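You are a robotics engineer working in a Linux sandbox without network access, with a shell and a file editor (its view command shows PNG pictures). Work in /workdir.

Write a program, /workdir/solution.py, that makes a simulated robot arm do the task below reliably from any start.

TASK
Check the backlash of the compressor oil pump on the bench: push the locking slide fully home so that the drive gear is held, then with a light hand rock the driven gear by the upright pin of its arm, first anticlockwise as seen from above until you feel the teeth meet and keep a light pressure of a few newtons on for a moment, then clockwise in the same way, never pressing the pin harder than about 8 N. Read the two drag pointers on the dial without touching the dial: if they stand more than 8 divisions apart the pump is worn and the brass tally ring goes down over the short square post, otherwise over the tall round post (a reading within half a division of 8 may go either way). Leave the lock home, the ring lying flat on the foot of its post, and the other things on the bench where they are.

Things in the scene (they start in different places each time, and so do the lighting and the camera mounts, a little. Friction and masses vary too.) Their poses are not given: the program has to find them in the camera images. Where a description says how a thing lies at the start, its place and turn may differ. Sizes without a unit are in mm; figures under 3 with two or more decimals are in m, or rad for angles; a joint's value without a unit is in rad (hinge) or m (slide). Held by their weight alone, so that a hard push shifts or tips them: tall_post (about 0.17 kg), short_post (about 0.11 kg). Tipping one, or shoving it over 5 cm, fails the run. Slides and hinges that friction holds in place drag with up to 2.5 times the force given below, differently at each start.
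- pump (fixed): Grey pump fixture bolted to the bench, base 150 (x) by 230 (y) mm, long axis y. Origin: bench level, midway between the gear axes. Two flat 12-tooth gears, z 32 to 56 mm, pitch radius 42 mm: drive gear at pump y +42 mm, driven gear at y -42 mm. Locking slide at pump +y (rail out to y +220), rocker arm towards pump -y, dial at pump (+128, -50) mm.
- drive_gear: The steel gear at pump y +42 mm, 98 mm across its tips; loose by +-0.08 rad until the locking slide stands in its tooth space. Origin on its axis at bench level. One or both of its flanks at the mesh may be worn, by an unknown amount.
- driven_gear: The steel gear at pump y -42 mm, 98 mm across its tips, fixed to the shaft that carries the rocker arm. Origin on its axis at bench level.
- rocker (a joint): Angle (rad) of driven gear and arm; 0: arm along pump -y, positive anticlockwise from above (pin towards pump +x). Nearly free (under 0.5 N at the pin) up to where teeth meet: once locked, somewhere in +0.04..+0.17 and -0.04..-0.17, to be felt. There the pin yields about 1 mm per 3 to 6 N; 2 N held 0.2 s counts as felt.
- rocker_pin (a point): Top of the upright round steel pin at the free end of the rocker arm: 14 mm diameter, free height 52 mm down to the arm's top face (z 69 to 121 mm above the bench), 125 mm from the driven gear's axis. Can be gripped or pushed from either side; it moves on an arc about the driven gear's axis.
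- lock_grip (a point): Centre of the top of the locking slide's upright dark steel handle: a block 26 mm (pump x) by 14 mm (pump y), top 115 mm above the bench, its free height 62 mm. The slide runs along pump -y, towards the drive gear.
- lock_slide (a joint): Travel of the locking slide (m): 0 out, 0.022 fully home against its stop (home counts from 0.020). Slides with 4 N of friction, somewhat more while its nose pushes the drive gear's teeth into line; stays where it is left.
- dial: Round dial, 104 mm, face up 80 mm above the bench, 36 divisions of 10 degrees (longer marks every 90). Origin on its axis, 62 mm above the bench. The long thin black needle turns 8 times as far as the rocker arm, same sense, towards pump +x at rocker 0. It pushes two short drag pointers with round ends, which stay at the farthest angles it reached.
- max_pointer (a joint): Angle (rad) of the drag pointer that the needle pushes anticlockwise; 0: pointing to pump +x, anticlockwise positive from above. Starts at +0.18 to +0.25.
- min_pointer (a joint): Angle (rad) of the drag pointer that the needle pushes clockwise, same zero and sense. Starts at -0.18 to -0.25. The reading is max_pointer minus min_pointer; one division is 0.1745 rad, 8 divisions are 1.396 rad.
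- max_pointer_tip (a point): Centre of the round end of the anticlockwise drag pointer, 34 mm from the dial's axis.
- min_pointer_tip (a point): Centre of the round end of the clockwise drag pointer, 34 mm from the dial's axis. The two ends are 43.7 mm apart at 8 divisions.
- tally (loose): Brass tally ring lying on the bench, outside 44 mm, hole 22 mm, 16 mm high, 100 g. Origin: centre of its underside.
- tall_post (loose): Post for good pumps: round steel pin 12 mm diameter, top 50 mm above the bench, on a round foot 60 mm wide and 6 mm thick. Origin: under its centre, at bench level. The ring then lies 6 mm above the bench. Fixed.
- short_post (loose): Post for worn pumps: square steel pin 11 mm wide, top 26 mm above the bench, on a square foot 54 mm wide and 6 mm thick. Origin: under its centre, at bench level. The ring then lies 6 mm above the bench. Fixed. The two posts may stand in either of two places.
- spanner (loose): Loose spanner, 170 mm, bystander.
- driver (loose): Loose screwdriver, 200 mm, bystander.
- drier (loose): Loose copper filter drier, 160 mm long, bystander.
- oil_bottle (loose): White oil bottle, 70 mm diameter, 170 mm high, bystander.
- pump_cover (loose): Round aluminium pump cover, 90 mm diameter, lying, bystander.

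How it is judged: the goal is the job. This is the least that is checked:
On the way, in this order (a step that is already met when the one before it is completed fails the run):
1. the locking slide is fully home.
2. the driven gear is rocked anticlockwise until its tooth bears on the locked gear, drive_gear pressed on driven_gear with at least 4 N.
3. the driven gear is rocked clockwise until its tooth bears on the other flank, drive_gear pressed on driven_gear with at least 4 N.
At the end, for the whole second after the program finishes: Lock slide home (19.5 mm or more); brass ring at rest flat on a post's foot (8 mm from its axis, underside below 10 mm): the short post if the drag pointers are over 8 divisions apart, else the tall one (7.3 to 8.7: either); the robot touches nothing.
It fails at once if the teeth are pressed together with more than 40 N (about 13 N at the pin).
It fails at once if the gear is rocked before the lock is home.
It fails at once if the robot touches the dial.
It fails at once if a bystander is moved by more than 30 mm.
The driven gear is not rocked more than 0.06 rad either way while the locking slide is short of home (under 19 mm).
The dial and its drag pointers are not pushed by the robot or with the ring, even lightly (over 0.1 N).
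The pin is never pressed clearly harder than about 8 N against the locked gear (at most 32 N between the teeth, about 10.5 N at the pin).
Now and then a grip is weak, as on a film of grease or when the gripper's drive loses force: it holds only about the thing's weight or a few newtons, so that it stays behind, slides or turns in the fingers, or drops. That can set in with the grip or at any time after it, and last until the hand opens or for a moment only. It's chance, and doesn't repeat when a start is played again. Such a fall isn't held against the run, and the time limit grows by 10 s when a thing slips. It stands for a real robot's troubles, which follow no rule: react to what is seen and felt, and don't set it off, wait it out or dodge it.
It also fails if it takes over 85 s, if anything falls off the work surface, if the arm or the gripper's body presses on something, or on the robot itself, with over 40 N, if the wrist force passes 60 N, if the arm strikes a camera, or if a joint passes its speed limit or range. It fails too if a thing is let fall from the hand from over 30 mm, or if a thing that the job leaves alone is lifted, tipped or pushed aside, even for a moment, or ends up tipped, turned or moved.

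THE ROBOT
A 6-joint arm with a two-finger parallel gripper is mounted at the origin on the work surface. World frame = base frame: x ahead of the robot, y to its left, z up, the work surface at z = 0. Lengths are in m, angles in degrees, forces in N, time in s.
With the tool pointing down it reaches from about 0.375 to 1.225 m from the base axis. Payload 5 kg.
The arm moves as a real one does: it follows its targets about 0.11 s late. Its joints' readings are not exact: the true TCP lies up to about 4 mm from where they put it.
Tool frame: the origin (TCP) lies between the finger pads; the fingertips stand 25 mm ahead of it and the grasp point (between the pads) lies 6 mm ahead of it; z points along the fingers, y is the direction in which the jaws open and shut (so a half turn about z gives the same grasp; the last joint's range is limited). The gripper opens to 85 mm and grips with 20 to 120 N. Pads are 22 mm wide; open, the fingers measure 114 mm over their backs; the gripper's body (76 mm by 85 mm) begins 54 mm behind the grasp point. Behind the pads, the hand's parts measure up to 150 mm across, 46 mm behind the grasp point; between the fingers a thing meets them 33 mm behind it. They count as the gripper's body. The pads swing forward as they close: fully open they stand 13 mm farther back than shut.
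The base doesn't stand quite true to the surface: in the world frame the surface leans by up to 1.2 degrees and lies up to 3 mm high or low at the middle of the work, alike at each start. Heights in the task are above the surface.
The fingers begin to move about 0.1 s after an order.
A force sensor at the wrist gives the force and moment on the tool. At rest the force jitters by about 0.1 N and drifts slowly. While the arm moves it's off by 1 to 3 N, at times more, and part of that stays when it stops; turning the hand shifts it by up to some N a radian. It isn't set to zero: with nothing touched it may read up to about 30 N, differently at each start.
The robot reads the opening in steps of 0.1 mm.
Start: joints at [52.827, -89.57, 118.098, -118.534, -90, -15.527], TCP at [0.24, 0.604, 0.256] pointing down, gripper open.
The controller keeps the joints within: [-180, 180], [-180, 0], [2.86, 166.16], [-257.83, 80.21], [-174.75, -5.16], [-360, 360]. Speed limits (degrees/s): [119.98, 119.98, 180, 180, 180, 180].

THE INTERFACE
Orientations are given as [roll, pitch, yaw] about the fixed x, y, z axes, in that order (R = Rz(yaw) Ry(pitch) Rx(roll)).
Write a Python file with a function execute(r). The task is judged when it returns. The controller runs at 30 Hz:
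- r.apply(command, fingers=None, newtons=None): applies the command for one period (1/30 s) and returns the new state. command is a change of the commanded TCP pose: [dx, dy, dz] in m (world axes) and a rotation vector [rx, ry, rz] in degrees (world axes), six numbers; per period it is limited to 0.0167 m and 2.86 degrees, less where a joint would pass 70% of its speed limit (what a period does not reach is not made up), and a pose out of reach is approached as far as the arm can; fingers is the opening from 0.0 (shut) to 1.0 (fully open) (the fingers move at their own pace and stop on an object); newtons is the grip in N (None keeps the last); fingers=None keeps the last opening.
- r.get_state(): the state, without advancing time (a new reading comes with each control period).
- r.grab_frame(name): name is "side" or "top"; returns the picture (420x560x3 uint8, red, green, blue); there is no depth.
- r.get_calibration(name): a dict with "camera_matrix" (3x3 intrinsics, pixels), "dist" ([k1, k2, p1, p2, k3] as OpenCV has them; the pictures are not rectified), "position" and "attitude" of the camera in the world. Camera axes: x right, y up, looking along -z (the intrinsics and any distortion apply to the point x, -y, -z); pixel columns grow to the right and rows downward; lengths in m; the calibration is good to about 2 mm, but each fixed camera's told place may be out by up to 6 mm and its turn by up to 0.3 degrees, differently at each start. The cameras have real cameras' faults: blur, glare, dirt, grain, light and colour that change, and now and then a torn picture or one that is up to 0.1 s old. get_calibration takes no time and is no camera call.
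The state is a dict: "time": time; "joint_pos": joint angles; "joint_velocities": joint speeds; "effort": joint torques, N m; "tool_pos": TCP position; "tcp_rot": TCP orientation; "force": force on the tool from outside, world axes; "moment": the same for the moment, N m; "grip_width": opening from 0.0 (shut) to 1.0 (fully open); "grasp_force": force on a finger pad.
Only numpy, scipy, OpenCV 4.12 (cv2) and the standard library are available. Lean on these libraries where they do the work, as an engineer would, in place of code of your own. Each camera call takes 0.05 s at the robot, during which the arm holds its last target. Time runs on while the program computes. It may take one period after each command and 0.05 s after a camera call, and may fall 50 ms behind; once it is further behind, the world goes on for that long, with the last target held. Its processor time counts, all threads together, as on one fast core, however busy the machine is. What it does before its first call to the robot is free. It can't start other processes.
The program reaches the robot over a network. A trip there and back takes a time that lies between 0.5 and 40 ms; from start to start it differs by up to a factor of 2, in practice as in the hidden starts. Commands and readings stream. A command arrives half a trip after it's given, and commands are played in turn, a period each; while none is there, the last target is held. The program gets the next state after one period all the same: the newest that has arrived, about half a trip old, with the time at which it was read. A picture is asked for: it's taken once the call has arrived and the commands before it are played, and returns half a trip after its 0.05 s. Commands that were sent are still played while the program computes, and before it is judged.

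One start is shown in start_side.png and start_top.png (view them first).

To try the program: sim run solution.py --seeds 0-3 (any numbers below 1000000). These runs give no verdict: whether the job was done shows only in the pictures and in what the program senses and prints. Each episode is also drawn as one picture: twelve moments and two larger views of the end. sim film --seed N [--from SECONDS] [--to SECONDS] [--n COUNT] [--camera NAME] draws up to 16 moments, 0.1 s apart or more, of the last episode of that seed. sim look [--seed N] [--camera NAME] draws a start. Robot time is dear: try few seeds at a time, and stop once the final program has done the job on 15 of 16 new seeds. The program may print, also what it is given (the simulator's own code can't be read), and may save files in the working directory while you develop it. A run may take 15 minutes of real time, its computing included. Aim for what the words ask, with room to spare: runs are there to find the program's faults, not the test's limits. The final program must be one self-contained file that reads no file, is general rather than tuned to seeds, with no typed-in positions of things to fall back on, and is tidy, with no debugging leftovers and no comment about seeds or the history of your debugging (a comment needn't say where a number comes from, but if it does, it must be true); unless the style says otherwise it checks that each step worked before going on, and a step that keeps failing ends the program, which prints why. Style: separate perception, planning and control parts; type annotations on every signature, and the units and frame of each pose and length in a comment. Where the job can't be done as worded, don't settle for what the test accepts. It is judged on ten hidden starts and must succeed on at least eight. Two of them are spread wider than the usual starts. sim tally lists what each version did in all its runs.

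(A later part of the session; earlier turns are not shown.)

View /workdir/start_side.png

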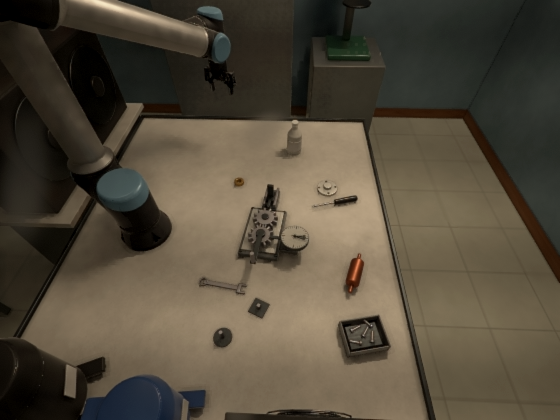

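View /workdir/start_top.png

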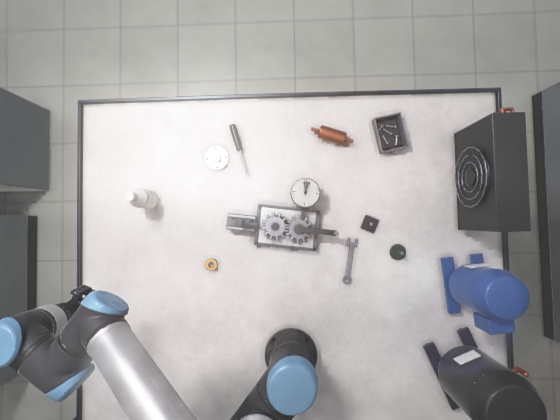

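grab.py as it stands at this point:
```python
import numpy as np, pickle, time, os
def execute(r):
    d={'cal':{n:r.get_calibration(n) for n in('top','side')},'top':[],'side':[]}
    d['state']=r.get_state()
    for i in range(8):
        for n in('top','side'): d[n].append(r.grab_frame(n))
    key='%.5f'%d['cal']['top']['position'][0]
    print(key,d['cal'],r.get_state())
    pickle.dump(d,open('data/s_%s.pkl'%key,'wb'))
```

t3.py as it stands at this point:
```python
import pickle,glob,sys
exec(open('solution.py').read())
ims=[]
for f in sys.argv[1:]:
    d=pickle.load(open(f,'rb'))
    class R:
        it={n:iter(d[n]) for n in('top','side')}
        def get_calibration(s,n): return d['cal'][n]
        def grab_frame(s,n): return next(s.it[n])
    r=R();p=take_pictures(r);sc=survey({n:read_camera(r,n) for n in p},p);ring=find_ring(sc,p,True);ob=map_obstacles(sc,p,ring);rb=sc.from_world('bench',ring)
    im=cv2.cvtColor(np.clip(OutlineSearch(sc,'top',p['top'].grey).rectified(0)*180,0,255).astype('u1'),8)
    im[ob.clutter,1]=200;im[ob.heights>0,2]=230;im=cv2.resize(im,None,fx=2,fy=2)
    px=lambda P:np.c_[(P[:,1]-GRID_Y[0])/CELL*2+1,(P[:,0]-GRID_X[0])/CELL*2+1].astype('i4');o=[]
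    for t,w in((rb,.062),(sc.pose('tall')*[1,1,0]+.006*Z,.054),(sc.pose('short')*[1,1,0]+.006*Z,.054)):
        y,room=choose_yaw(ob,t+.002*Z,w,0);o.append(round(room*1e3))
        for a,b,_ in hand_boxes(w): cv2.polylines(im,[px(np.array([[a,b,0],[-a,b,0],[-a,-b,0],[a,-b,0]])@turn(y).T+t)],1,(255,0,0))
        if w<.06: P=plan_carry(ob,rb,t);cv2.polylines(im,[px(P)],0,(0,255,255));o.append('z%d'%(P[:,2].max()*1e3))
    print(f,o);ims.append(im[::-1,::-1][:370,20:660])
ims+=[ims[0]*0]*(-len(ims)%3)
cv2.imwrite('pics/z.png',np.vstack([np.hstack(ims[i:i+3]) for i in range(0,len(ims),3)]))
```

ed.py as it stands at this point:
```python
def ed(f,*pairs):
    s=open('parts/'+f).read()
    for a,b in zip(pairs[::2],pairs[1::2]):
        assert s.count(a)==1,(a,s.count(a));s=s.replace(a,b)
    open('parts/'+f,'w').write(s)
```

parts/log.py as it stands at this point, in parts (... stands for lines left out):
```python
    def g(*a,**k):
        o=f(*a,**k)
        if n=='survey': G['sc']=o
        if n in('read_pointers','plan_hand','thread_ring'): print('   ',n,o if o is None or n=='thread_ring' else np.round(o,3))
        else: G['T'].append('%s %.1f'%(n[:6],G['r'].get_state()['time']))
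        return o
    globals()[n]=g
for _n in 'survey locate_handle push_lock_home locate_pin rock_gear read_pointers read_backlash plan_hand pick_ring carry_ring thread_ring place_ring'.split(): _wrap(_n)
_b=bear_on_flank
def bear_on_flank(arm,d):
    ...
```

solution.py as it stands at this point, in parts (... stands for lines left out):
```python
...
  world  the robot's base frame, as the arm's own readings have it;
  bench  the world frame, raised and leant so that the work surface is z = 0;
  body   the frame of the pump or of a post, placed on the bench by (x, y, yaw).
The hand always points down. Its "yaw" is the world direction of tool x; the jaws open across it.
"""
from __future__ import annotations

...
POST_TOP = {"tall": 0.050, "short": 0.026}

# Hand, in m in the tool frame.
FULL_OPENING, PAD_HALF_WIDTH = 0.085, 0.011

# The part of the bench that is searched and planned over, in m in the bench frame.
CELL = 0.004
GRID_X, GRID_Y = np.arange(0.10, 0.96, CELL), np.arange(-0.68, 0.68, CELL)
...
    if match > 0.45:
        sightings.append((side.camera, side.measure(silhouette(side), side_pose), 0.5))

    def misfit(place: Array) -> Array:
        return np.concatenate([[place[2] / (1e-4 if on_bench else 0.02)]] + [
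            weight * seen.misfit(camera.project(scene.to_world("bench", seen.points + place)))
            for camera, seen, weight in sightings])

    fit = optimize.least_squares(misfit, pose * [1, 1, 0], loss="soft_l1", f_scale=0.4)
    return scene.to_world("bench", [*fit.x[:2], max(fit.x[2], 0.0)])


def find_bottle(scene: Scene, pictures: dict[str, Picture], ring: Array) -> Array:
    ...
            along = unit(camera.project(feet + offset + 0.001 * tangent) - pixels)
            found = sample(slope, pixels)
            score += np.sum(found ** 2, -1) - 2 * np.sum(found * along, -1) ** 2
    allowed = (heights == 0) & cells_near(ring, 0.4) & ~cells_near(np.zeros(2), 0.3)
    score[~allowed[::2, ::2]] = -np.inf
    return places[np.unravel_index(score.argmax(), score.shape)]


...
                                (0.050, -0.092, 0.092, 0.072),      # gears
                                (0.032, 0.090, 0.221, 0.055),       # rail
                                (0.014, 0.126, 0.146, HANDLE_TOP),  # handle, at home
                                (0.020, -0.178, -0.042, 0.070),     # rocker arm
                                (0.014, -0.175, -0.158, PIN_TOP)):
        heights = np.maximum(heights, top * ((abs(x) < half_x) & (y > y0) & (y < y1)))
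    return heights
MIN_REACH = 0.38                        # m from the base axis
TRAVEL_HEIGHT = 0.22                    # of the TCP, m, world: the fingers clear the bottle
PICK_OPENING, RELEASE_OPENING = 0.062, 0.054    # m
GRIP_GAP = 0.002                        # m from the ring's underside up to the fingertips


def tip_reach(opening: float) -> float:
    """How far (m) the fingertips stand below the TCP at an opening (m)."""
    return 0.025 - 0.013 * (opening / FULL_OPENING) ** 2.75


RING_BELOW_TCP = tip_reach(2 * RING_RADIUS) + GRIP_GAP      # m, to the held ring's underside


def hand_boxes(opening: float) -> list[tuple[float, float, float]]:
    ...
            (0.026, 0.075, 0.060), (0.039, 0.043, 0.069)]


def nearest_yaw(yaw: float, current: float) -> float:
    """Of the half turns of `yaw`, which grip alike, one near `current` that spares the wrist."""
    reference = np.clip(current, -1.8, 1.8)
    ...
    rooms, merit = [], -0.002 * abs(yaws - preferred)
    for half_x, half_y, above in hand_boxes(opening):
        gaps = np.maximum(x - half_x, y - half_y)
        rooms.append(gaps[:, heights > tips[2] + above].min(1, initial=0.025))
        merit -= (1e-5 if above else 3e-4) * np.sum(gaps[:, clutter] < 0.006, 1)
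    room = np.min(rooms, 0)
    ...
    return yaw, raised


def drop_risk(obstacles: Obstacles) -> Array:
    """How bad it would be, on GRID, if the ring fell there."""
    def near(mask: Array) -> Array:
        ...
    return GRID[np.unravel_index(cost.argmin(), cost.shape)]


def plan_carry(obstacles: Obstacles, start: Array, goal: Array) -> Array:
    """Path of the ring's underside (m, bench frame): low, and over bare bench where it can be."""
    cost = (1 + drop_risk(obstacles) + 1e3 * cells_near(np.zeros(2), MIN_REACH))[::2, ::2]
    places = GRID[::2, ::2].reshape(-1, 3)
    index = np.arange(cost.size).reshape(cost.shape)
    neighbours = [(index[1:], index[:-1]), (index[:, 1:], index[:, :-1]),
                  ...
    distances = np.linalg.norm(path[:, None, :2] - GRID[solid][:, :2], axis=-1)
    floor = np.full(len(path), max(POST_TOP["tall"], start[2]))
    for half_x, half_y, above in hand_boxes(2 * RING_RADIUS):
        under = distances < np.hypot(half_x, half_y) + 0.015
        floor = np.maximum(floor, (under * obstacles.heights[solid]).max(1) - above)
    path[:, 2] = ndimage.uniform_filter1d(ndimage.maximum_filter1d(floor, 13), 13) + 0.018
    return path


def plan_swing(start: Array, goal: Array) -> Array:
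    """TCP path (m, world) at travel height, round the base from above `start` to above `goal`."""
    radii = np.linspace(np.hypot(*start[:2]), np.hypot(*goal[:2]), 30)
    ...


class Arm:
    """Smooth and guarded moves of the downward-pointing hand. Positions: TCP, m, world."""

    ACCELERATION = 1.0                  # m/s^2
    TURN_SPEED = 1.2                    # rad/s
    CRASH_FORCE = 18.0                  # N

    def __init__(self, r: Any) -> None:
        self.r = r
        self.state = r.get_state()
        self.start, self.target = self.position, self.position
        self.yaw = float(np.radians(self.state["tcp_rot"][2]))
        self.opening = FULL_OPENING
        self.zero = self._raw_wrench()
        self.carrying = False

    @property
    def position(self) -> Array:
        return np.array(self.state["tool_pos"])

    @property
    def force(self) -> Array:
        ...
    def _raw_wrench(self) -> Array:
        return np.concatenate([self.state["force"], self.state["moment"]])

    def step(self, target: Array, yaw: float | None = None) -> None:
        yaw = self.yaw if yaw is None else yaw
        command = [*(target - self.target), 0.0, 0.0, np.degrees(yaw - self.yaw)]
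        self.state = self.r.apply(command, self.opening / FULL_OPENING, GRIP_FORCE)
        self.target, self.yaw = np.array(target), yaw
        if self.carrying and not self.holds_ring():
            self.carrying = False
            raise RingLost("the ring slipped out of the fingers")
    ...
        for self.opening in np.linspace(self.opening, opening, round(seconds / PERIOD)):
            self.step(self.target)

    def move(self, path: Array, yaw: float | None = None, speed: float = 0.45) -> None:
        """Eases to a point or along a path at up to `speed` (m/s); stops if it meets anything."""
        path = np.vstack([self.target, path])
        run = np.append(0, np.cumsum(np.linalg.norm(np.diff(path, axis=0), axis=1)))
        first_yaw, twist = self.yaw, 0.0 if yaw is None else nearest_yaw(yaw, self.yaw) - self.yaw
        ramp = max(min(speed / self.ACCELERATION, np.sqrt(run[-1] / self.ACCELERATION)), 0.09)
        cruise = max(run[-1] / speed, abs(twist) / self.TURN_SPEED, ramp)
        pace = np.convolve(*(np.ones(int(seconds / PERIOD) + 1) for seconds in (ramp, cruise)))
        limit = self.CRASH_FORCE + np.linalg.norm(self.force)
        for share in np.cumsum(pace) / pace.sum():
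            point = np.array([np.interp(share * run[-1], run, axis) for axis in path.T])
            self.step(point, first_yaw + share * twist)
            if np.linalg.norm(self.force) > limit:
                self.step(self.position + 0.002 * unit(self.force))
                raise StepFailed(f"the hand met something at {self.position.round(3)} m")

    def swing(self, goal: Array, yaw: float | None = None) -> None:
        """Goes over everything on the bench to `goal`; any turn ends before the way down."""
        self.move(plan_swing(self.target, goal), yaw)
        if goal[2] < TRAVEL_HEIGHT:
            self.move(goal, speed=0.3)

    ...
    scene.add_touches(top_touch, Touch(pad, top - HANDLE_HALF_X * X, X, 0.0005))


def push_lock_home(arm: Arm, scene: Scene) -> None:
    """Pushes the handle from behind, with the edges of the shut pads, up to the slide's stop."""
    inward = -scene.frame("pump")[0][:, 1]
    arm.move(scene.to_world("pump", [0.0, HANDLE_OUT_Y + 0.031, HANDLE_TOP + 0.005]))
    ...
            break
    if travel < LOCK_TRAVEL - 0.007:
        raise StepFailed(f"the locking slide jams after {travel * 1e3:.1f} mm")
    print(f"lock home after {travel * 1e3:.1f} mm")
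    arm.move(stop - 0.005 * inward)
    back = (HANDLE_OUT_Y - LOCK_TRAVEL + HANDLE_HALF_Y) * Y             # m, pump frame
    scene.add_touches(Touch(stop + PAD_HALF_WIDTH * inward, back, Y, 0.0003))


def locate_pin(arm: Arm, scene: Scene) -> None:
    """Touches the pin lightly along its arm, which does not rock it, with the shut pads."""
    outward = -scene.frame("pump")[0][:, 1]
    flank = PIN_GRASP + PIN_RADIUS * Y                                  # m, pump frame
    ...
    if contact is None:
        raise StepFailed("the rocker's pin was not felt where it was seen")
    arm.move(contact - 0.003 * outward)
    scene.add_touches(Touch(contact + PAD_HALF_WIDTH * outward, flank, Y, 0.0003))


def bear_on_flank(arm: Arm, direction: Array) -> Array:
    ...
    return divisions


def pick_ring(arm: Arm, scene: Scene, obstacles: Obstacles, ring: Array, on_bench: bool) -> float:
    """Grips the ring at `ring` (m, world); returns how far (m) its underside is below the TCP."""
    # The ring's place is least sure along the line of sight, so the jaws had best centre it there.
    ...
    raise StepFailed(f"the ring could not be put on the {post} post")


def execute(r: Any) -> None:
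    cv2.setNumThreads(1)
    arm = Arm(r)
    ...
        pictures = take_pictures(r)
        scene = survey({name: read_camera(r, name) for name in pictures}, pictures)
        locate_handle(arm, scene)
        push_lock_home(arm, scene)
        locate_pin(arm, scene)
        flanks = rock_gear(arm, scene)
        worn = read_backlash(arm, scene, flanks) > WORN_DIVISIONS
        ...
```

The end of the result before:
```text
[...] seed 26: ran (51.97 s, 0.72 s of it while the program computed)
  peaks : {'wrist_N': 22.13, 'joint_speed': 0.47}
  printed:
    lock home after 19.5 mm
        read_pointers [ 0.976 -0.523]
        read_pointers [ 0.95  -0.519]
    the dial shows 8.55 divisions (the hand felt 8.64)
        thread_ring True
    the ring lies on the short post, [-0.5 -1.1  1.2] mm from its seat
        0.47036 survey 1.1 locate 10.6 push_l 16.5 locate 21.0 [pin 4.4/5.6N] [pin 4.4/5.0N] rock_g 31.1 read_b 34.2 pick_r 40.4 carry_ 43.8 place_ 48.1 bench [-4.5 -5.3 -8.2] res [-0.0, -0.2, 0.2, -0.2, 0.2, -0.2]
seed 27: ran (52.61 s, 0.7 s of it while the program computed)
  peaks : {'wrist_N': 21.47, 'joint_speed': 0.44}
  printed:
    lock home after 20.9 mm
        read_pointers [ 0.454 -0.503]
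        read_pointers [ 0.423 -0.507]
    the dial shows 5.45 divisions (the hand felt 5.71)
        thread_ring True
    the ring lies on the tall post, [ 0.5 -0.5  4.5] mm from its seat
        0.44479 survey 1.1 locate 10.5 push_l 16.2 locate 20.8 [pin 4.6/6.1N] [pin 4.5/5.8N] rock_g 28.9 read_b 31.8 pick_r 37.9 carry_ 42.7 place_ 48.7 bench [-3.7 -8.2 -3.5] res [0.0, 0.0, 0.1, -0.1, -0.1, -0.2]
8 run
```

```bash
cd /workdir; cat > parts/drop.py <<'E'

_st=Arm.step;N=[0]
def step(s,t,y=None):
    if s.carrying:
        N[0]+=1
        if N[0]==WHEN: s.opening=.06
    _st(s,t,y)
Arm.step=step
E
for a in "4 30" "60 31" "95 32"; do set -- $a; (cat solution.py; echo WHEN=$1; cat parts/drop.py parts/log.py) > dev.py; sim run dev.py --seeds $2 | grep -v -e plan_hand -e read_poi| sed 's/(forces smoothed.*limit)//'; done
python3 - <<'E'
import pickle,glob,numpy as np
for f in sorted(glob.glob('data/r_*')):
    d=pickle.load(open(f,'rb'));t=[x for x in d['touches'] if x[2][1]==1]
    if len(t)==2:
        y=d['values'][19];L=d['L'];i=np.argmin([np.linalg.norm(l['tool_pos']-t[1][0]-.011*np.array([-np.sin(y),np.cos(y),0])) for l in L]);F=np.array([l['force'] for l in L[i-12:i+8]])
        print(f[7:14],'stop-pin %.1f'%((t[0][0]-t[1][0])@[-np.sin(y),np.cos(y),0]*1e3),'radial N %.1f'%np.linalg.norm(F-F[0],axis=1).max())
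E
mkdir -p old; mv data/s_* old; sed -i 's/range(8)/range(5)/; s/print(key.*/print(key)/' grab.py; sim run grab.py --seeds 100-123 >/dev/null
sed -i "s/^exec(.*/exec(open('solution.py').read().replace('        if match < 0.35:','        print(body,round(match,2),end=\" \")\\\\n        if match < 0.35:').replace('    if match < 0.35:\\\\n        raise StepFailed(f\"the ring','    print(round(match,2),round(top.best(RING_LOOK,[0],~cells_near(pose,.05))[0],2),end=\" \")\\\\n    if match < 0.35:\\\\n        raise StepFailed(f\"the ring'))/" t3.py; sed -i 's/%3/%4/; s/i+3/i+4/; s/len(ims),3/len(ims),4/' t3.py; python3 t3.py data/s_*
```

View /workdir/pics/z.png

```text
seed 30: ran (64.63 s, 0.76 s of it while the program computed)
  peaks : {'wrist_N': 21.01, 'joint_speed': 0.51}
  printed:
    lock home after 20.3 mm
    the dial shows 6.83 divisions (the hand felt 7.03)
    the ring slipped out of the fingers
    the ring is not on the tall post but at [ 0.502  0.424 -0.007] m
        thread_ring True
    the ring lies on the tall post, [ 3.1 -5.   5.6] mm from its seat
        0.44762 survey 1.2 locate 10.5 push_l 16.2 locate 20.6 [pin 4.4/5.8N] [pin 4.6/5.9N] rock_g 29.6 read_b 32.6 pick_r 37.7 pick_r 46.3 carry_ 50.9 place_ 60.8 bench [-4.3 -6.4 -4. ] res [-0.1, 0.1, -0.1, 0.1, -0.1, 0.2]
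seed 30 drawn, picture: /workdir/pics/film_33_30.png
1 run
seed 31: ran (61.72 s, 0.69 s of it while the program computed)
  peaks : {'wrist_N': 29.53, 'joint_speed': 0.51}
  printed:
    lock home after 17.4 mm
    the dial shows 5.68 divisions (the hand felt 5.90)
    the ring slipped out of the fingers
    the ring is not on the tall post but at [ 0.778  0.012 -0.004] m
        thread_ring True
    the ring lies on the tall post, [-0.5 -0.3  2.8] mm from its seat
        0.44561 survey 1.1 locate 10.6 push_l 16.3 locate 20.8 [pin 4.5/5.0N] [pin 4.4/5.1N] rock_g 29.2 read_b 32.3 pick_r 38.3 pick_r 49.4 carry_ 52.1 place_ 57.8 bench [-5.4 -1.2 -3.2] res [-0.2, -0.1, 0.1, -0.1, 0.1, 0.2]
seed 31 drawn, picture: /workdir/pics/film_34_31.png
1 run
seed 32: ran (65.75 s, 0.8 s of it while the program computed)
  peaks : {'wrist_N': 26.59, 'joint_speed': 0.4}
  printed:
    lock home after 18.3 mm
    the dial shows 11.26 divisions (the hand felt 11.41)
    the ring slipped out of the fingers
    the ring is not on the short post but at [ 0.709 -0.269 -0.001] m
        thread_ring True
    the ring lies on the short post, [-0.9  0.   3.8] mm from its seat
        0.45965 survey 1.2 locate 11.0 push_l 17.6 locate 22.1 [pin 4.6/5.9N] [pin 4.4/5.3N] rock_g 34.1 read_b 37.1 pick_r 43.5 pick_r 55.9 carry_ 57.4 place_ 61.8 bench [-5.4  1.9  4.5] res [-0.1, -0.1, -0.0, 0.0, 0.1, -0.2]
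seed 32 drawn, picture: /workdir/pics/film_35_32.png
1 run
0.43084 stop-pin 303.1 radial N 3.6
0.43860 stop-pin 303.1 radial N 3.5
0.44140 stop-pin 303.2 radial N 3.0
0.44479 stop-pin 303.1 radial N 3.6
0.44561 stop-pin 303.2 radial N 2.9
0.44762 stop-pin 302.8 radial N 3.8
0.45598 stop-pin 302.9 radial N 3.7
0.45654 stop-pin 303.1 radial N 3.3
0.45965 stop-pin 303.0 radial N 3.7
0.46583 stop-pin 302.8 radial N 3.2
0.46589 stop-pin 303.1 radial N 3.2
0.46623 stop-pin 302.7 radial N 3.9
0.47036 stop-pin 303.3 radial N 2.9
0.47108 stop-pin 303.0 radial N 2.6
pump 0.75 tall 0.93 short 0.93 0.76 0.37 data/s_0.43559.pkl [25, 25, 'z79', 25, 'z68']
pump 0.83 tall 0.93 short 0.94 0.8 0.35 data/s_0.43728.pkl [25, 25, 'z68', 25, 'z68']
pump 0.81 tall 0.88 short 0.91 0.83 0.35 data/s_0.43823.pkl [25, 25, 'z68', 25, 'z68']
pump 0.79 tall 0.93 short 0.93 0.77 0.36 data/s_0.43828.pkl [25, 25, 'z79', 25, 'z68']
pump 0.7 tall 0.92 short 0.9 0.82 0.32 data/s_0.44008.pkl [25, 25, 'z130', 25, 'z130']
pump 0.73 tall 0.78 short 0.91 0.86 0.33 data/s_0.44127.pkl [25, 0, 'z139', 25, 'z68']
pump 0.77 tall 0.91 short 0.91 0.82 0.39 data/s_0.44362.pkl [25, 25, 'z68', 25, 'z79']
pump 0.79 tall 0.93 short 0.92 0.81 0.36 data/s_0.44520.pkl [25, 25, 'z68', 25, 'z79']
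pump 0.76 tall 0.93 short 0.92 0.81 0.38 data/s_0.44605.pkl [25, 25, 'z79', 25, 'z68']
pump 0.72 tall 0.91 short 0.91 0.82 0.37 data/s_0.44795.pkl [25, 25, 'z68', 25, 'z68']
pump 0.71 tall 0.87 short 0.93 0.8 0.33 data/s_0.44911.pkl [25, 25, 'z104', 25, 'z68']
pump 0.79 tall 0.92 short 0.91 0.82 0.34 data/s_0.44912.pkl [25, 25, 'z68', 25, 'z68']
pump 0.85 tall 0.93 short 0.9 0.81 0.38 data/s_0.44915.pkl [25, 25, 'z79', 25, 'z68']
pump 0.75 tall 0.82 short 0.92 0.84 0.3 data/s_0.45068.pkl [25, 6, 'z108', 25, 'z68']
pump 0.8 tall 0.93 short 0.93 0.79 0.39 data/s_0.45465.pkl [25, 25, 'z68', 25, 'z68']
pump 0.78 tall 0.94 short 0.93 0.83 0.41 data/s_0.45624.pkl [25, 25, 'z68', 24, 'z79']
pump 0.7 tall 0.92 short 0.92 0.85 0.4 data/s_0.45989.pkl [25, 25, 'z68', 25, 'z79']
pump 0.87 tall 0.92 short 0.92 0.85 0.37 data/s_0.46102.pkl [25, 25, 'z68', 25, 'z68']
pump 0.81 tall 0.93 short 0.93 0.82 0.34 data/s_0.46195.pkl [25, 25, 'z68', 25, 'z68']
pump 0.81 tall 0.85 short 0.9 0.8 0.33 data/s_0.46764.pkl [25, 1, 'z139', 25, 'z68']
pump 0.78 tall 0.93 short 0.92 0.82 0.36 data/s_0.47088.pkl [25, 25, 'z68', 25, 'z68']
pump 0.82 tall 0.93 short 0.92 0.79 0.35 data/s_0.47094.pkl [25, 25, 'z68', 25, 'z79']
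pump 0.79 tall 0.93 short 0.88 0.81 0.35 data/s_0.47251.pkl [25, 25, 'z68', -8, 'z139']
pump 0.77 tall 0.84 short 0.89 0.75 0.33 data/s_0.47292.pkl [25, 25, 'z105', 25, 'z79']
```

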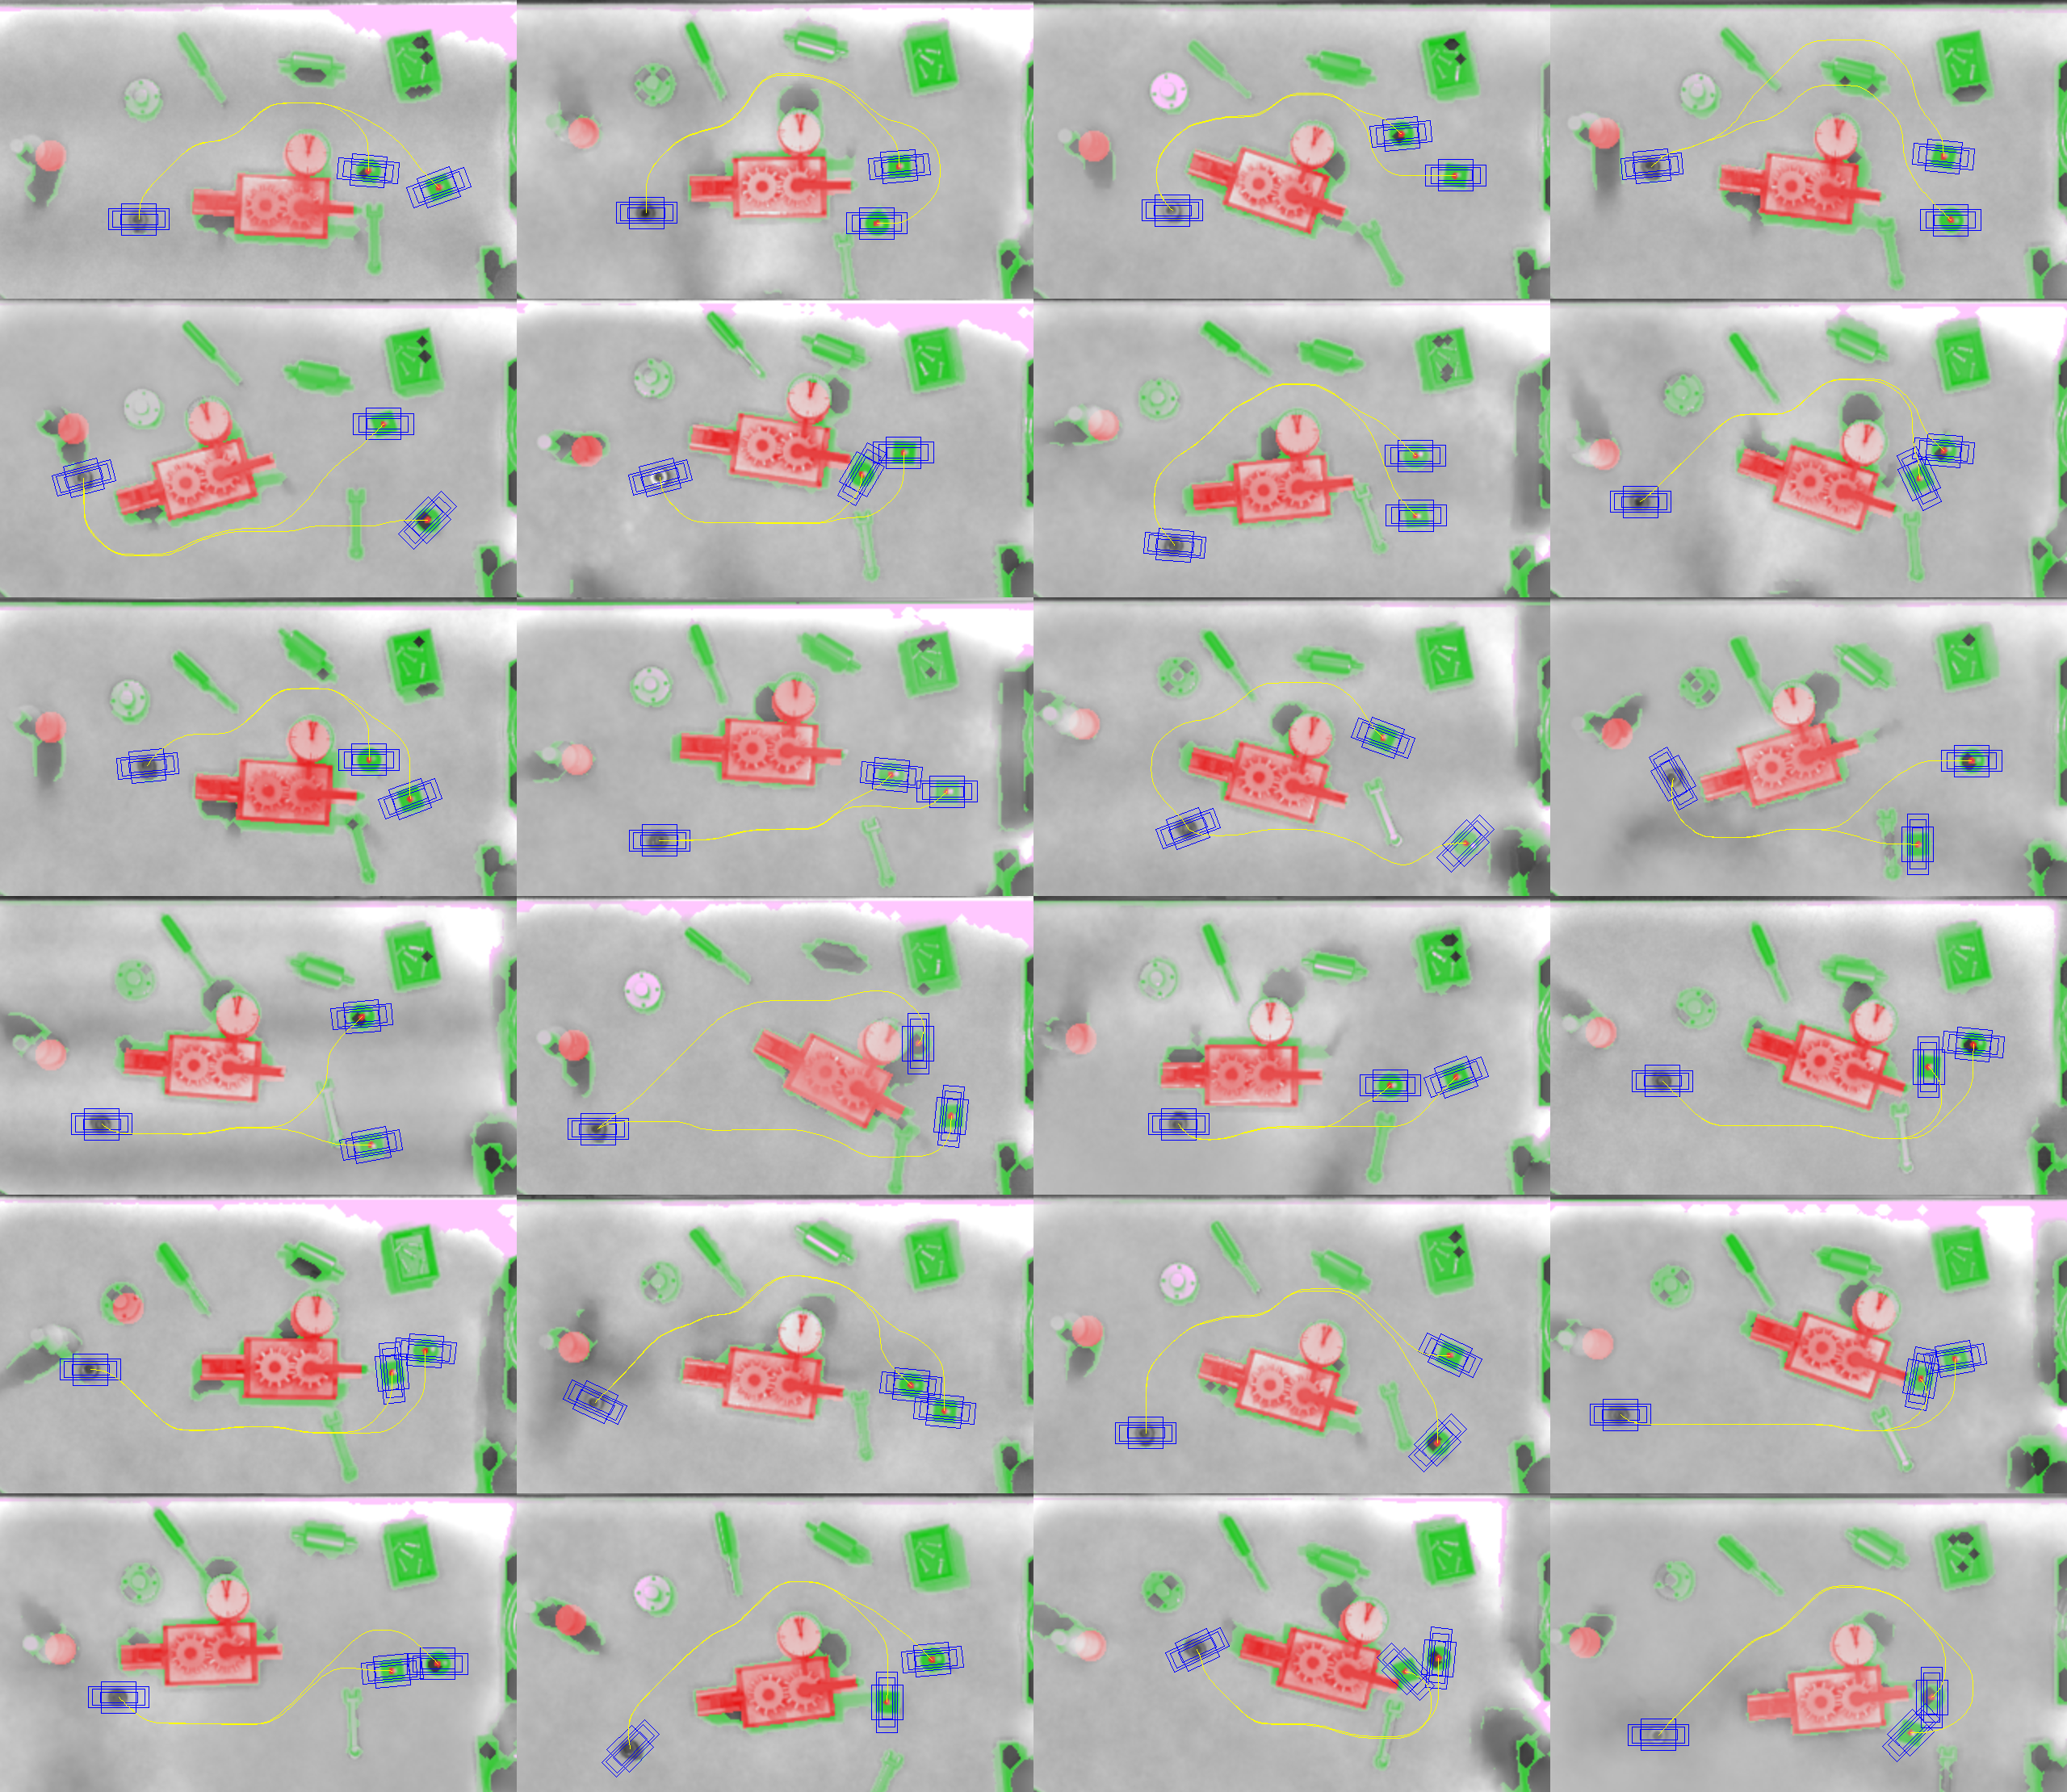

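```bash
cd /workdir; python3 - <<'E'
from ed import ed
import re
s=open('parts/c_plan.py').read()
a=s.index('def nearest_yaw');b=s.index('def drop_risk')
s=s[:a]+'''def choose_yaw(obstacles: Obstacles, ring: Array, opening: float, lean: float,
               preferred: float) -> tuple[float, float]:
    """Roomiest hand yaw (rad) around a ring at `ring` (m, bench frame), and its room (m)."""
    turns = np.radians(np.arange(-180, 180, 5))
    yaws = preferred + turns
    near = cells_near(ring, 0.15) & ~cells_near(ring, RING_RADIUS)
    near &= obstacles.clutter | (obstacles.heights > 0)
    offsets, clutter = GRID[near] - ring, obstacles.clutter[near]
    heights = obstacles.heights[near] - ring[2] - GRIP_GAP
    x, y = heading(yaws) @ offsets.T, heading(yaws + np.pi / 2) @ offsets.T
    rooms, merit = [], -0.002 * abs(turns)
    for half_x, half_y, above in hand_boxes(opening):
        axis_x = np.clip(x, above * np.sin(lean), np.maximum(heights, above) * np.tan(lean))
        gaps = np.maximum(abs(x - axis_x) - half_x, abs(y) - half_y)
        rooms.append(gaps[:, heights > above - half_x * np.sin(lean)].min(1, initial=0.025))
        merit -= (1e-5 if above else 3e-4) * np.sum(gaps[:, clutter] < 0.006, 1)
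    room = np.min(rooms, 0)
    best = np.argmax(merit + room + 3 * np.minimum(room, AMPLE_ROOM) + np.mean(rooms, 0))
    return yaws[best], room[best]


def plan_transfer(obstacles: Obstacles, ring: Array, seat: Array, preferred: float) -> Transfer:
    """How to hold the hand at `ring` and `seat` (m, bench frame): upright, if there is room."""
    options = []
    for lean in (0.0, TIGHT_LEAN):
        pick_yaw, pick_room = choose_yaw(obstacles, ring, PICK_OPENING, lean, preferred)
        place_yaw, place_room = choose_yaw(obstacles, seat, RELEASE_OPENING, lean, pick_yaw)
        options.append((min(pick_room, place_room, AMPLE_ROOM), Transfer(lean, pick_yaw, place_yaw)))
    room, transfer = max(options, key=lambda option: option[0])
    if room < -CELL:
        raise StepFailed("the hand has no room at the ring or at its post")
    return transfer


'''+s[b:]
open('parts/c_plan.py','w').write(s)
ed('c_plan.py',"""up to the fingertips
""","""up to the fingertips
AMPLE_ROOM = 0.010                      # m between the hand and other things
TIGHT_LEAN = np.radians(15.0)           # of the hand, away from a thing that stands too near


class Transfer(NamedTuple):
    lean: float         # of the hand from picking to placing, so that the ring stays level, rad
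    pick_yaw: float     # rad, world
    place_yaw: float    # rad, world
""","heights > above - half_x * np.sin(lean)].min(1, initial=0.025))","in_reach].min(1, initial=0.025))",
"        rooms.append(","        in_reach = heights > max(above - half_x * np.sin(lean), 0.0)\n        rooms.append(",
"start: Array, goal: Array) -> Array:\n    \"\"\"Path","start: Array, goal: Array, lean: float) -> Array:\n    \"\"\"Path",
"""    cost = (1 + drop_risk(obstacles) + 1e3 * cells_near(np.zeros(2), MIN_REACH))[::2, ::2]
""","""    too_near = cells_near(np.zeros(2), MIN_REACH + WRIST_HEIGHT * np.sin(lean))
    cost = (1 + drop_risk(obstacles) + 1e3 * too_near)[::2, ::2]
""","np.hypot(half_x, half_y) + 0.015","np.hypot(half_x + 2 * above * np.sin(lean), half_y) + 0.015")
ed('a_head.py','''The hand always points down. Its "yaw" is the world direction of tool x; the jaws open across it.
''','''The hand points down. Its "yaw" is the world direction of tool x; the jaws open across it. Its
"lean" tips its body towards that direction.
''',"0.085, 0.011\n","0.085, 0.011\nWRIST_HEIGHT = 0.265                # from the TCP back to the point the sensed moment refers to\n")
ed('b_perc.py',"(0.020, -0.178","(0.013, -0.178","(0.014, -0.175, -0.158, PIN_TOP)","(0.010, -0.176, -0.158, PIN_TOP)",
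"    if match < 0.35:\n        raise StepFailed(f\"the ring","    if match < 0.48:\n        raise StepFailed(f\"the ring",
"""        return np.concatenate([[place[2] / (1e-4 if on_bench else 0.02)]] + [""","""        return np.concatenate([[place[2] / height_sigma]] + [""",
"def misfit(place: Array)","def misfit(place: Array, height_sigma: float)",
"""    fit = optimize.least_squares(misfit, pose * [1, 1, 0], loss="soft_l1", f_scale=0.4)
    return scene.to_world("bench", [*fit.x[:2], max(fit.x[2], 0.0)])
""","""    lying, raised = (optimize.least_squares(misfit, pose * [1, 1, 0], loss="soft_l1", f_scale=0.4,
                                            args=(sigma,)).x for sigma in (1e-4, 0.02))
    return scene.to_world("bench", lying if on_bench or raised[2] < FOOT_TOP else raised)
""")
s=open('parts/d_ctl.py').read()
a=s.index('def pick_ring');b=s.index('def execute')
s=s[:a]+'''def pick_ring(arm: Arm, scene: Scene, ring: Array, transfer: Transfer, on_bench: bool) -> None:
    """Feels for the surface around the ring at `ring` (m, world), and grips just above it."""
    reach = tip_reach(PICK_OPENING)
    arm.opening = PICK_OPENING
    arm.swing(ring + (reach + RING_HEIGHT + 0.012) * Z, transfer.pick_yaw, transfer.lean)
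    arm.tare()
    arm.move(ring + (reach + 0.007) * Z, speed=0.04)
    contact = arm.feel(-Z, 0.018, 0.005)
    underside = ring if contact is None else contact - reach * Z
    arm.move(underside + RING_BELOW_TCP * Z)
    if contact is not None and on_bench:
        scene.add_touches(Touch(underside, np.zeros(3), Z, 0.0008))
    arm.open_to(2 * RING_RADIUS - 0.002, 0.45)
    arm.opening = 0.0
    for _ in range(12):     # the pads swing forward as they squeeze: give way upwards
        arm.step(arm.target + 1.5e-5 * max(arm.force[2], 0.0) * Z)
    if not arm.holds_ring():
        raise RingLost("the fingers did not close on the ring")
    arm.carrying = True


def carry_ring(arm: Arm, scene: Scene, obstacles: Obstacles, goal: Array, yaw: float) -> None:
    """Carries the ring to above `goal` (m, bench frame)."""
    start = scene.from_world("bench", arm.target - RING_BELOW_TCP * Z)
    path = scene.to_world("bench", plan_carry(obstacles, start, goal, arm.lean))
    path += RING_BELOW_TCP * Z
    arm.move(path[0], speed=0.2)
    arm.move(path, yaw, speed=0.3)


def release_ring(arm: Arm) -> None:
    arm.carrying = False
    arm.opening = RELEASE_OPENING
    arm.wait(0.5)


def thread_ring(arm: Arm, scene: Scene, post: str) -> bool:
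    """Lowers the ring over the tip of a post; if it lands on the tip, moves towards that spot."""
    on_tip = scene.to_world(post, POST_TOP[post] * Z) + RING_BELOW_TCP * Z      # TCP, m, world
    threaded = on_tip[2] - 0.007
    arm.move(on_tip + 0.015 * Z, speed=0.2)
    for _ in range(4):
        arm.tare()
        for speed, newtons in ((0.010, 2.0), (0.004, TIP_PRESS)):
            contact = arm.feel(-Z, arm.target[2] - threaded, speed, newtons)
            if contact is None:
                return True
        if contact[2] > on_tip[2] + 0.005:      # the ring has slid or turned in the fingers
            arm.move(contact + 0.003 * Z)
            break
        for _ in range(10):
            arm.step(arm.target + 4e-6 * (arm.force[2] - TIP_PRESS) * Z)
        force, moment = np.split(arm.wait(0.3), 2)
        about_ring = moment + np.cross(arm.wrist - (contact - RING_BELOW_TCP * Z), force)
        arm.move(contact + 0.003 * Z)
        arm.move(arm.target + 0.005 * unit(np.cross(Z, about_ring)))
    return False


def place_ring(arm: Arm, scene: Scene, obstacles: Obstacles, post: str, seat: Array) -> None:
    """Lowers the ring to `seat` (m, bench frame), or, if it won't go on, lays it down nearby."""
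    if not thread_ring(arm, scene, post):
        print("the ring does not go over the post: laying it down for a fresh grip")
        seat = free_spot(obstacles, seat)
        yaw, _ = choose_yaw(obstacles, seat, RELEASE_OPENING, arm.lean, arm.yaw)
        carry_ring(arm, scene, obstacles, seat, yaw)
        arm.move(scene.to_world("bench", seat) + (RING_BELOW_TCP + 0.022) * Z, speed=0.15)
        arm.tare()
    height = arm.target[2] - RING_BELOW_TCP - scene.to_world("bench", seat)[2]
    lowest = arm.target[2] - height - 0.007
    arm.feel(-Z, height - 0.005, 0.016)
    arm.feel(-Z, arm.target[2] - lowest, 0.006, 4.0)
    release_ring(arm)


def look_for_ring(arm: Arm, scene: Scene) -> Array:
    """Clears the view of where the hand let go, and finds the ring (m, world)."""
    if arm.state["time"] > LAST_LOOK:
        arm.move(arm.target + 0.06 * Z)
        raise StepFailed("no time is left to look where the ring lies")
    arm.stand_aside(arm.target)
    try:
        return find_ring(scene, take_pictures(arm.r, 3), on_bench=False)
    except StepFailed:
        arm.stand_aside(arm.start)
        return find_ring(scene, take_pictures(arm.r), on_bench=False)


def tally(arm: Arm, scene: Scene, pictures: dict[str, Picture], post: str) -> None:
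    """Moves the ring to a post, and looks; fetches it again from wherever else it ends up."""
    ring = find_ring(scene, pictures, on_bench=True)
    obstacles = map_obstacles(scene, pictures, ring)
    seat = scene.pose(post) * [1, 1, 0] + FOOT_TOP * Z                  # m, bench frame
    for attempt in range(4):
        # The ring's place is least sure along the line of sight: let the jaws centre it that way.
        sight = ring - scene.camera("side").position
        transfer = plan_transfer(obstacles, scene.from_world("bench", ring), seat,
                                 np.arctan2(sight[1], sight[0]) - np.pi / 2)
        try:
            pick_ring(arm, scene, ring, transfer, on_bench=attempt == 0)
            carry_ring(arm, scene, obstacles, seat, transfer.place_yaw)
            place_ring(arm, scene, obstacles, post, seat)
        except RingLost as loss:
            print(loss)
            release_ring(arm)
        ring = look_for_ring(arm, scene)
        x, y, height = scene.from_world(post, ring)
        if np.hypot(x, y) < 0.009 and height < POST_TOP["short"] - 0.007:
            print(f"the ring lies on the {post} post, {np.hypot(x, y) * 1e3:.1f} mm off its axis")
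            return
        print(f"the ring is not on the {post} post but at {ring.round(3)} m")
    raise StepFailed(f"the ring could not be put on the {post} post")


'''+s[b:]
s=re.sub(r"MOMENT_ORIGIN = .*\n","TIP_PRESS = 11.0                        # N on a post's tip: enough for the moment to locate it\n",s)
open('parts/d_ctl.py','w').write(s)
ed('d_ctl.py','''    """Smooth and guarded moves of the downward-pointing hand. Positions: TCP, m, world."""
''','''    """Smooth and guarded moves of the downward-pointing hand.

    Positions (m, world) are those of the upright hand's TCP. A leaning hand at the same position
    grips at the same place, and the lower corners of its pads reach just as far down.
    """
''',"""        self.start, self.target = self.position, self.position
        self.yaw = float(np.radians(self.state["tcp_rot"][2]))
""","""        self.yaw, self.lean = float(np.radians(self.state["tcp_rot"][2])), 0.0
        self.start, self.target = self.position, self.position
""","""        return np.array(self.state["tool_pos"])
""",'''        return self.state["tool_pos"] - self._tcp_shift()

    @property
    def wrist(self) -> Array:
        """The point that the sensed moment refers to, m, world."""
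        return self.state["tool_pos"] + self._attitude().apply(WRIST_HEIGHT * Z)
''',"""    def step(self, target: Array, yaw: float | None = None) -> None:
        yaw = self.yaw if yaw is None else yaw
        command = [*(target - self.target), 0.0, 0.0, np.degrees(yaw - self.yaw)]
        self.state = self.r.apply(command, self.opening / FULL_OPENING, GRIP_FORCE)
        self.target, self.yaw = np.array(target), yaw
""",'''    def _attitude(self) -> Rotation:
        return Rotation.from_euler("yz", [self.lean, self.yaw])

    def _tcp_shift(self) -> Array:
        """From the upright hand's TCP to the leaning hand's, m, world."""
        ring_centre = RING_BELOW_TCP - RING_HEIGHT / 2
        return (ring_centre * heading(self.yaw) + PAD_HALF_WIDTH * Z) * np.sin(self.lean)

    def _twist_to(self, yaw: float, lean: float) -> float:
        """A short turn (rad) to a yaw that grips like `yaw` and is well within the wrist's range."""
        repeat = 2 * np.pi if lean else np.pi
        centre = np.clip(self.yaw, repeat / 2 - self.MAX_YAW, self.MAX_YAW - repeat / 2)
        return centre + (yaw - centre + repeat / 2) % repeat - repeat / 2 - self.yaw

    def step(self, target: Array, twist: float = 0.0, tilt: float = 0.0) -> None:
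        """One control period: to `target`, adding `twist` to the yaw and `tilt` to the lean."""
        tcp, attitude = self.target + self._tcp_shift(), self._attitude()
        self.target, self.yaw, self.lean = np.array(target), self.yaw + twist, self.lean + tilt
        command = [*(self.target + self._tcp_shift() - tcp),
                   *(self._attitude() * attitude.inv()).as_rotvec(degrees=True)]
        self.state = self.r.apply(command, self.opening / FULL_OPENING, GRIP_FORCE)
''',"    CRASH_FORCE","    MAX_YAW = 3.8                       # rad\n    CRASH_FORCE",
"yaw: float | None = None, speed: float = 0.45) -> None:","yaw: float | None = None, lean: float | None = None,\n             speed: float = 0.45) -> None:",
"""        first_yaw, twist = self.yaw, 0.0 if yaw is None else nearest_yaw(yaw, self.yaw) - self.yaw
""","""        lean = self.lean if lean is None else lean
        twist, tilt = 0.0 if yaw is None else self._twist_to(yaw, lean), lean - self.lean
""","abs(twist) / self","np.hypot(twist, tilt) / self",
"""        for share in np.cumsum(pace) / pace.sum():
            point = np.array([np.interp(share * run[-1], run, axis) for axis in path.T])
            self.step(point, first_yaw + share * twist)
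""","""        for share, done in zip(pace / pace.sum(), np.cumsum(pace) / pace.sum()):
            point = np.array([np.interp(done * run[-1], run, axis) for axis in path.T])
            self.step(point, share * twist, share * tilt)
""","def swing(self, goal: Array, yaw: float | None = None)","def swing(self, goal: Array, yaw: float | None = None, lean: float | None = None)","goal), yaw)\n","goal), yaw, lean)\n",
"if lean else np.pi","if lean > 1e-6 else np.pi",
'''def push_lock_home(arm: Arm, scene: Scene) -> None:
    """Pushes the handle from behind, with the edges of the shut pads, up to the slide's stop."""''','''def push_lock_home(arm: Arm, scene: Scene) -> Touch:
    """Pushes the handle with the edges of the shut pads; returns the touch at the slide's stop."""''',
"    scene.add_touches(Touch(stop + PAD_HALF_WIDTH * inward, back, Y, 0.0003))\n","    home = Touch(stop + PAD_HALF_WIDTH * inward, back, Y, 0.0003)\n    scene.add_touches(home)\n    return home\n",
'''def locate_pin(arm: Arm, scene: Scene) -> None:
    """Touches the pin lightly along its arm, which does not rock it, with the shut pads."""''','''def locate_pin(arm: Arm, scene: Scene, home: Touch) -> None:
    """Touches the pin lightly along its arm, without rocking it, and checks the lock by that."""''',
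"    scene.add_touches(Touch(contact + PAD_HALF_WIDTH * outward, flank, Y, 0.0003))\n",'''    pin = Touch(contact + PAD_HALF_WIDTH * outward, flank, Y, 0.0003)
    short = (pin.felt - home.felt) @ outward - (home.model - pin.model) @ Y
    if short > 0.0025:
        raise StepFailed(f"the locking slide stopped {short * 1e3:.1f} mm short of home")
    scene.add_touches(pin)
''',"        push_lock_home(arm, scene)\n        locate_pin(arm, scene)","        home = push_lock_home(arm, scene)\n        locate_pin(arm, scene, home)",
'f"lock home after','f"the lock stops after')
ed('log.py',"read_backlash plan_hand","read_backlash plan_transfer","'plan_hand'","'plan_transfer'")
E
cat parts/[abcd]_*.py > solution.py
cat > t4.py <<'E'
import pickle,glob,sys
src=open('solution.py').read().replace("    allowed = (heights == 0) &","        SC.append(score.copy())\n    allowed = (heights == 0) &").replace("    return places[np.unr","    SC.append(score)\n    return places[np.unr")
exec(src);out=[]
for f in sorted(glob.glob('data/s_*')+glob.glob('old/s_*')+glob.glob('data/r_*')):
    d=pickle.load(open(f,'rb'));SC=[]
    class R:
        it={n:iter(d[n]) for n in('top','side')}
        def get_calibration(s,n): return d['cal'][n]
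        def grab_frame(s,n): return next(s.it[n])
    r=R();p=take_pictures(r);sc=survey({n:read_camera(r,n) for n in p},p);ring=find_ring(sc,p,True);ob=map_obstacles(sc,p,ring);rb=sc.from_world('bench',ring)
    ok=np.isfinite(SC[2]);T=cells_near([.6,.49],.085)[::2,::2];a,b=SC[0],SC[1]-SC[0]
    o=[]
    for k in('tall','short'):
        seat=sc.pose(k)*[1,1,0]+.006*Z;t=plan_transfer(ob,rb,seat,0)
        if t.lean: o.append((k,np.round(t,2),[round(choose_yaw(ob,seat,.054,l,0)[1]*1e3) for l in(0,t.lean)]))
    print(f[-13:-4],[(round(float(s[ok&T].max()),1),round(float(s[ok&~T].max()),1)) for s in(a+b,np.minimum(a,b),b)],o)
E
python3 t4.py; ls -tr data/s_* | wc -l
```

```text
r_0.43084 [(18.0, 12.8), (8.5, 3.7), (11.6, 5.7)] []
r_0.43391 [(22.7, 14.0), (7.7, 5.7), (16.5, 6.3)] []
r_0.43860 [(20.3, 11.0), (8.9, 5.3), (12.6, 5.9)] []
r_0.44078 [(20.2, 11.8), (7.9, 3.3), (12.8, 6.9)] []
r_0.44140 [(18.0, 11.9), (8.6, 5.0), (9.4, 6.2)] []
r_0.44423 [(20.7, 12.2), (7.7, 4.3), (13.0, 8.3)] []
r_0.44479 [(19.4, 10.8), (8.5, 3.2), (10.4, 5.7)] []
r_0.44529 [(29.7, 13.1), (12.6, 4.6), (17.6, 10.4)] []
r_0.44561 [(21.8, 12.7), (10.5, 4.4), (12.1, 7.9)] []
r_0.44762 [(19.5, 11.9), (7.2, 4.8), (9.1, 6.1)] [('tall', array([ 0.26, -1.83, -1.83]), [6, 22])]
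r_0.45159 [(23.2, 11.8), (11.5, 5.3), (14.3, 7.9)] []
r_0.45598 [(30.8, 12.1), (13.8, 4.9), (17.0, 10.8)] []
r_0.45654 [(16.0, 12.6), (7.6, 4.6), (7.6, 5.3)] []
r_0.45965 [(23.5, 12.8), (10.9, 4.7), (15.3, 6.7)] [('short', array([ 0.26,  0.09, -1.57]), [9, 25])]
r_0.46583 [(21.8, 12.7), (9.2, 5.4), (12.6, 6.7)] []
r_0.46589 [(13.5, 12.3), (5.9, 4.5), (5.9, 6.1)] []
r_0.46623 [(16.8, 13.9), (6.9, 4.1), (8.6, 5.4)] []
r_0.47036 [(13.7, 13.0), (6.4, 5.0), (7.8, 5.9)] []
r_0.47062 [(19.8, 14.2), (8.6, 5.0), (11.9, 5.0)] []
r_0.47108 [(16.7, 11.9), (5.4, 4.7), (11.3, 7.2)] []
s_0.43559 [(16.5, 13.0), (6.4, 4.0), (10.6, 4.1)] []
s_0.43728 [(24.3, 12.2), (9.6, 5.1), (15.9, 8.4)] []
s_0.43823 [(19.1, 15.3), (7.2, 5.5), (14.5, 6.9)] []
s_0.43828 [(14.8, 11.5), (6.1, 5.3), (8.9, 6.2)] []
s_0.44008 [(23.0, 13.0), (8.9, 5.2), (14.8, 5.8)] []
s_0.44127 [(28.3, 11.5), (12.5, 3.8), (17.1, 7.6)] [('tall', array([ 0.26,  0.26, -2.09]), [0, 16])]
s_0.44362 [(15.7, 13.2), (6.3, 4.9), (8.1, 7.2)] []
s_0.44520 [(13.9, 12.1), (6.2, 4.2), (6.2, 4.4)] []
s_0.44605 [(15.4, 10.4), (6.8, 4.7), (10.0, 6.1)] []
s_0.44795 [(13.7, 12.4), (5.9, 4.7), (8.4, 6.2)] []
s_0.44911 [(25.2, 11.4), (12.1, 5.0), (13.2, 6.4)] []
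s_0.44912 [(19.6, 14.1), (8.6, 4.4), (15.8, 6.6)] []
s_0.44915 [(18.0, 9.7), (7.1, 3.9), (7.1, 5.3)] []
s_0.45068 [(21.3, 11.4), (10.0, 3.7), (12.9, 4.6)] [('tall', array([ 0.26,  0.  , -1.57]), [6, 24])]
s_0.45465 [(12.5, 12.3), (5.3, 5.6), (7.3, 7.0)] []
s_0.45624 [(22.2, 11.6), (10.1, 4.3), (12.4, 5.3)] []
s_0.45989 [(13.2, 15.3), (6.4, 5.3), (6.7, 5.7)] []
s_0.46102 [(15.7, 11.9), (6.6, 3.6), (9.7, 5.4)] []
s_0.46195 [(17.4, 13.3), (7.4, 3.5), (10.1, 5.6)] []
s_0.46764 [(16.1, 13.6), (6.9, 4.0), (7.7, 5.7)] [('tall', array([ 0.26,  0.  , -1.57]), [1, 15])]
s_0.47088 [(20.3, 10.5), (8.3, 4.3), (8.3, 6.4)] []
s_0.47094 [(25.8, 10.4), (12.0, 4.8), (16.1, 6.2)] []
s_0.47251 [(27.0, 16.6), (12.1, 4.5), (14.8, 6.4)] [('short', array([ 0.26,  0.44, -0.79]), [-5, 10])]
s_0.47292 [(20.3, 11.3), (7.0, 4.3), (13.4, 5.7)] []
s_0.43084 [(18.3, 12.7), (8.7, 3.7), (11.6, 5.8)] []
s_0.43391 [(22.7, 13.8), (7.9, 5.6), (16.5, 6.1)] []
s_0.43493 [(21.0, 12.4), (9.8, 4.8), (11.1, 5.7)] []
s_0.44078 [(18.7, 12.5), (7.4, 3.1), (12.4, 6.6)] []
s_0.44394 [(22.1, 13.5), (9.8, 4.1), (15.5, 5.7)] []
s_0.44423 [(20.7, 11.8), (7.7, 4.2), (13.0, 8.3)] []
s_0.44529 [(29.9, 13.2), (12.9, 4.6), (17.6, 10.5)] []
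s_0.45159 [(23.3, 11.8), (11.6, 5.3), (14.3, 7.9)] []
s_0.45831 [(22.1, 14.9), (10.7, 6.3), (15.8, 9.7)] []
s_0.46589 [(13.7, 11.9), (5.9, 4.5), (5.9, 6.1)] []
s_0.47062 [(19.2, 14.0), (8.5, 4.4), (11.2, 4.4)] []
s_0.47108 [(16.4, 12.3), (5.9, 4.6), (11.5, 7.0)] []
24
```

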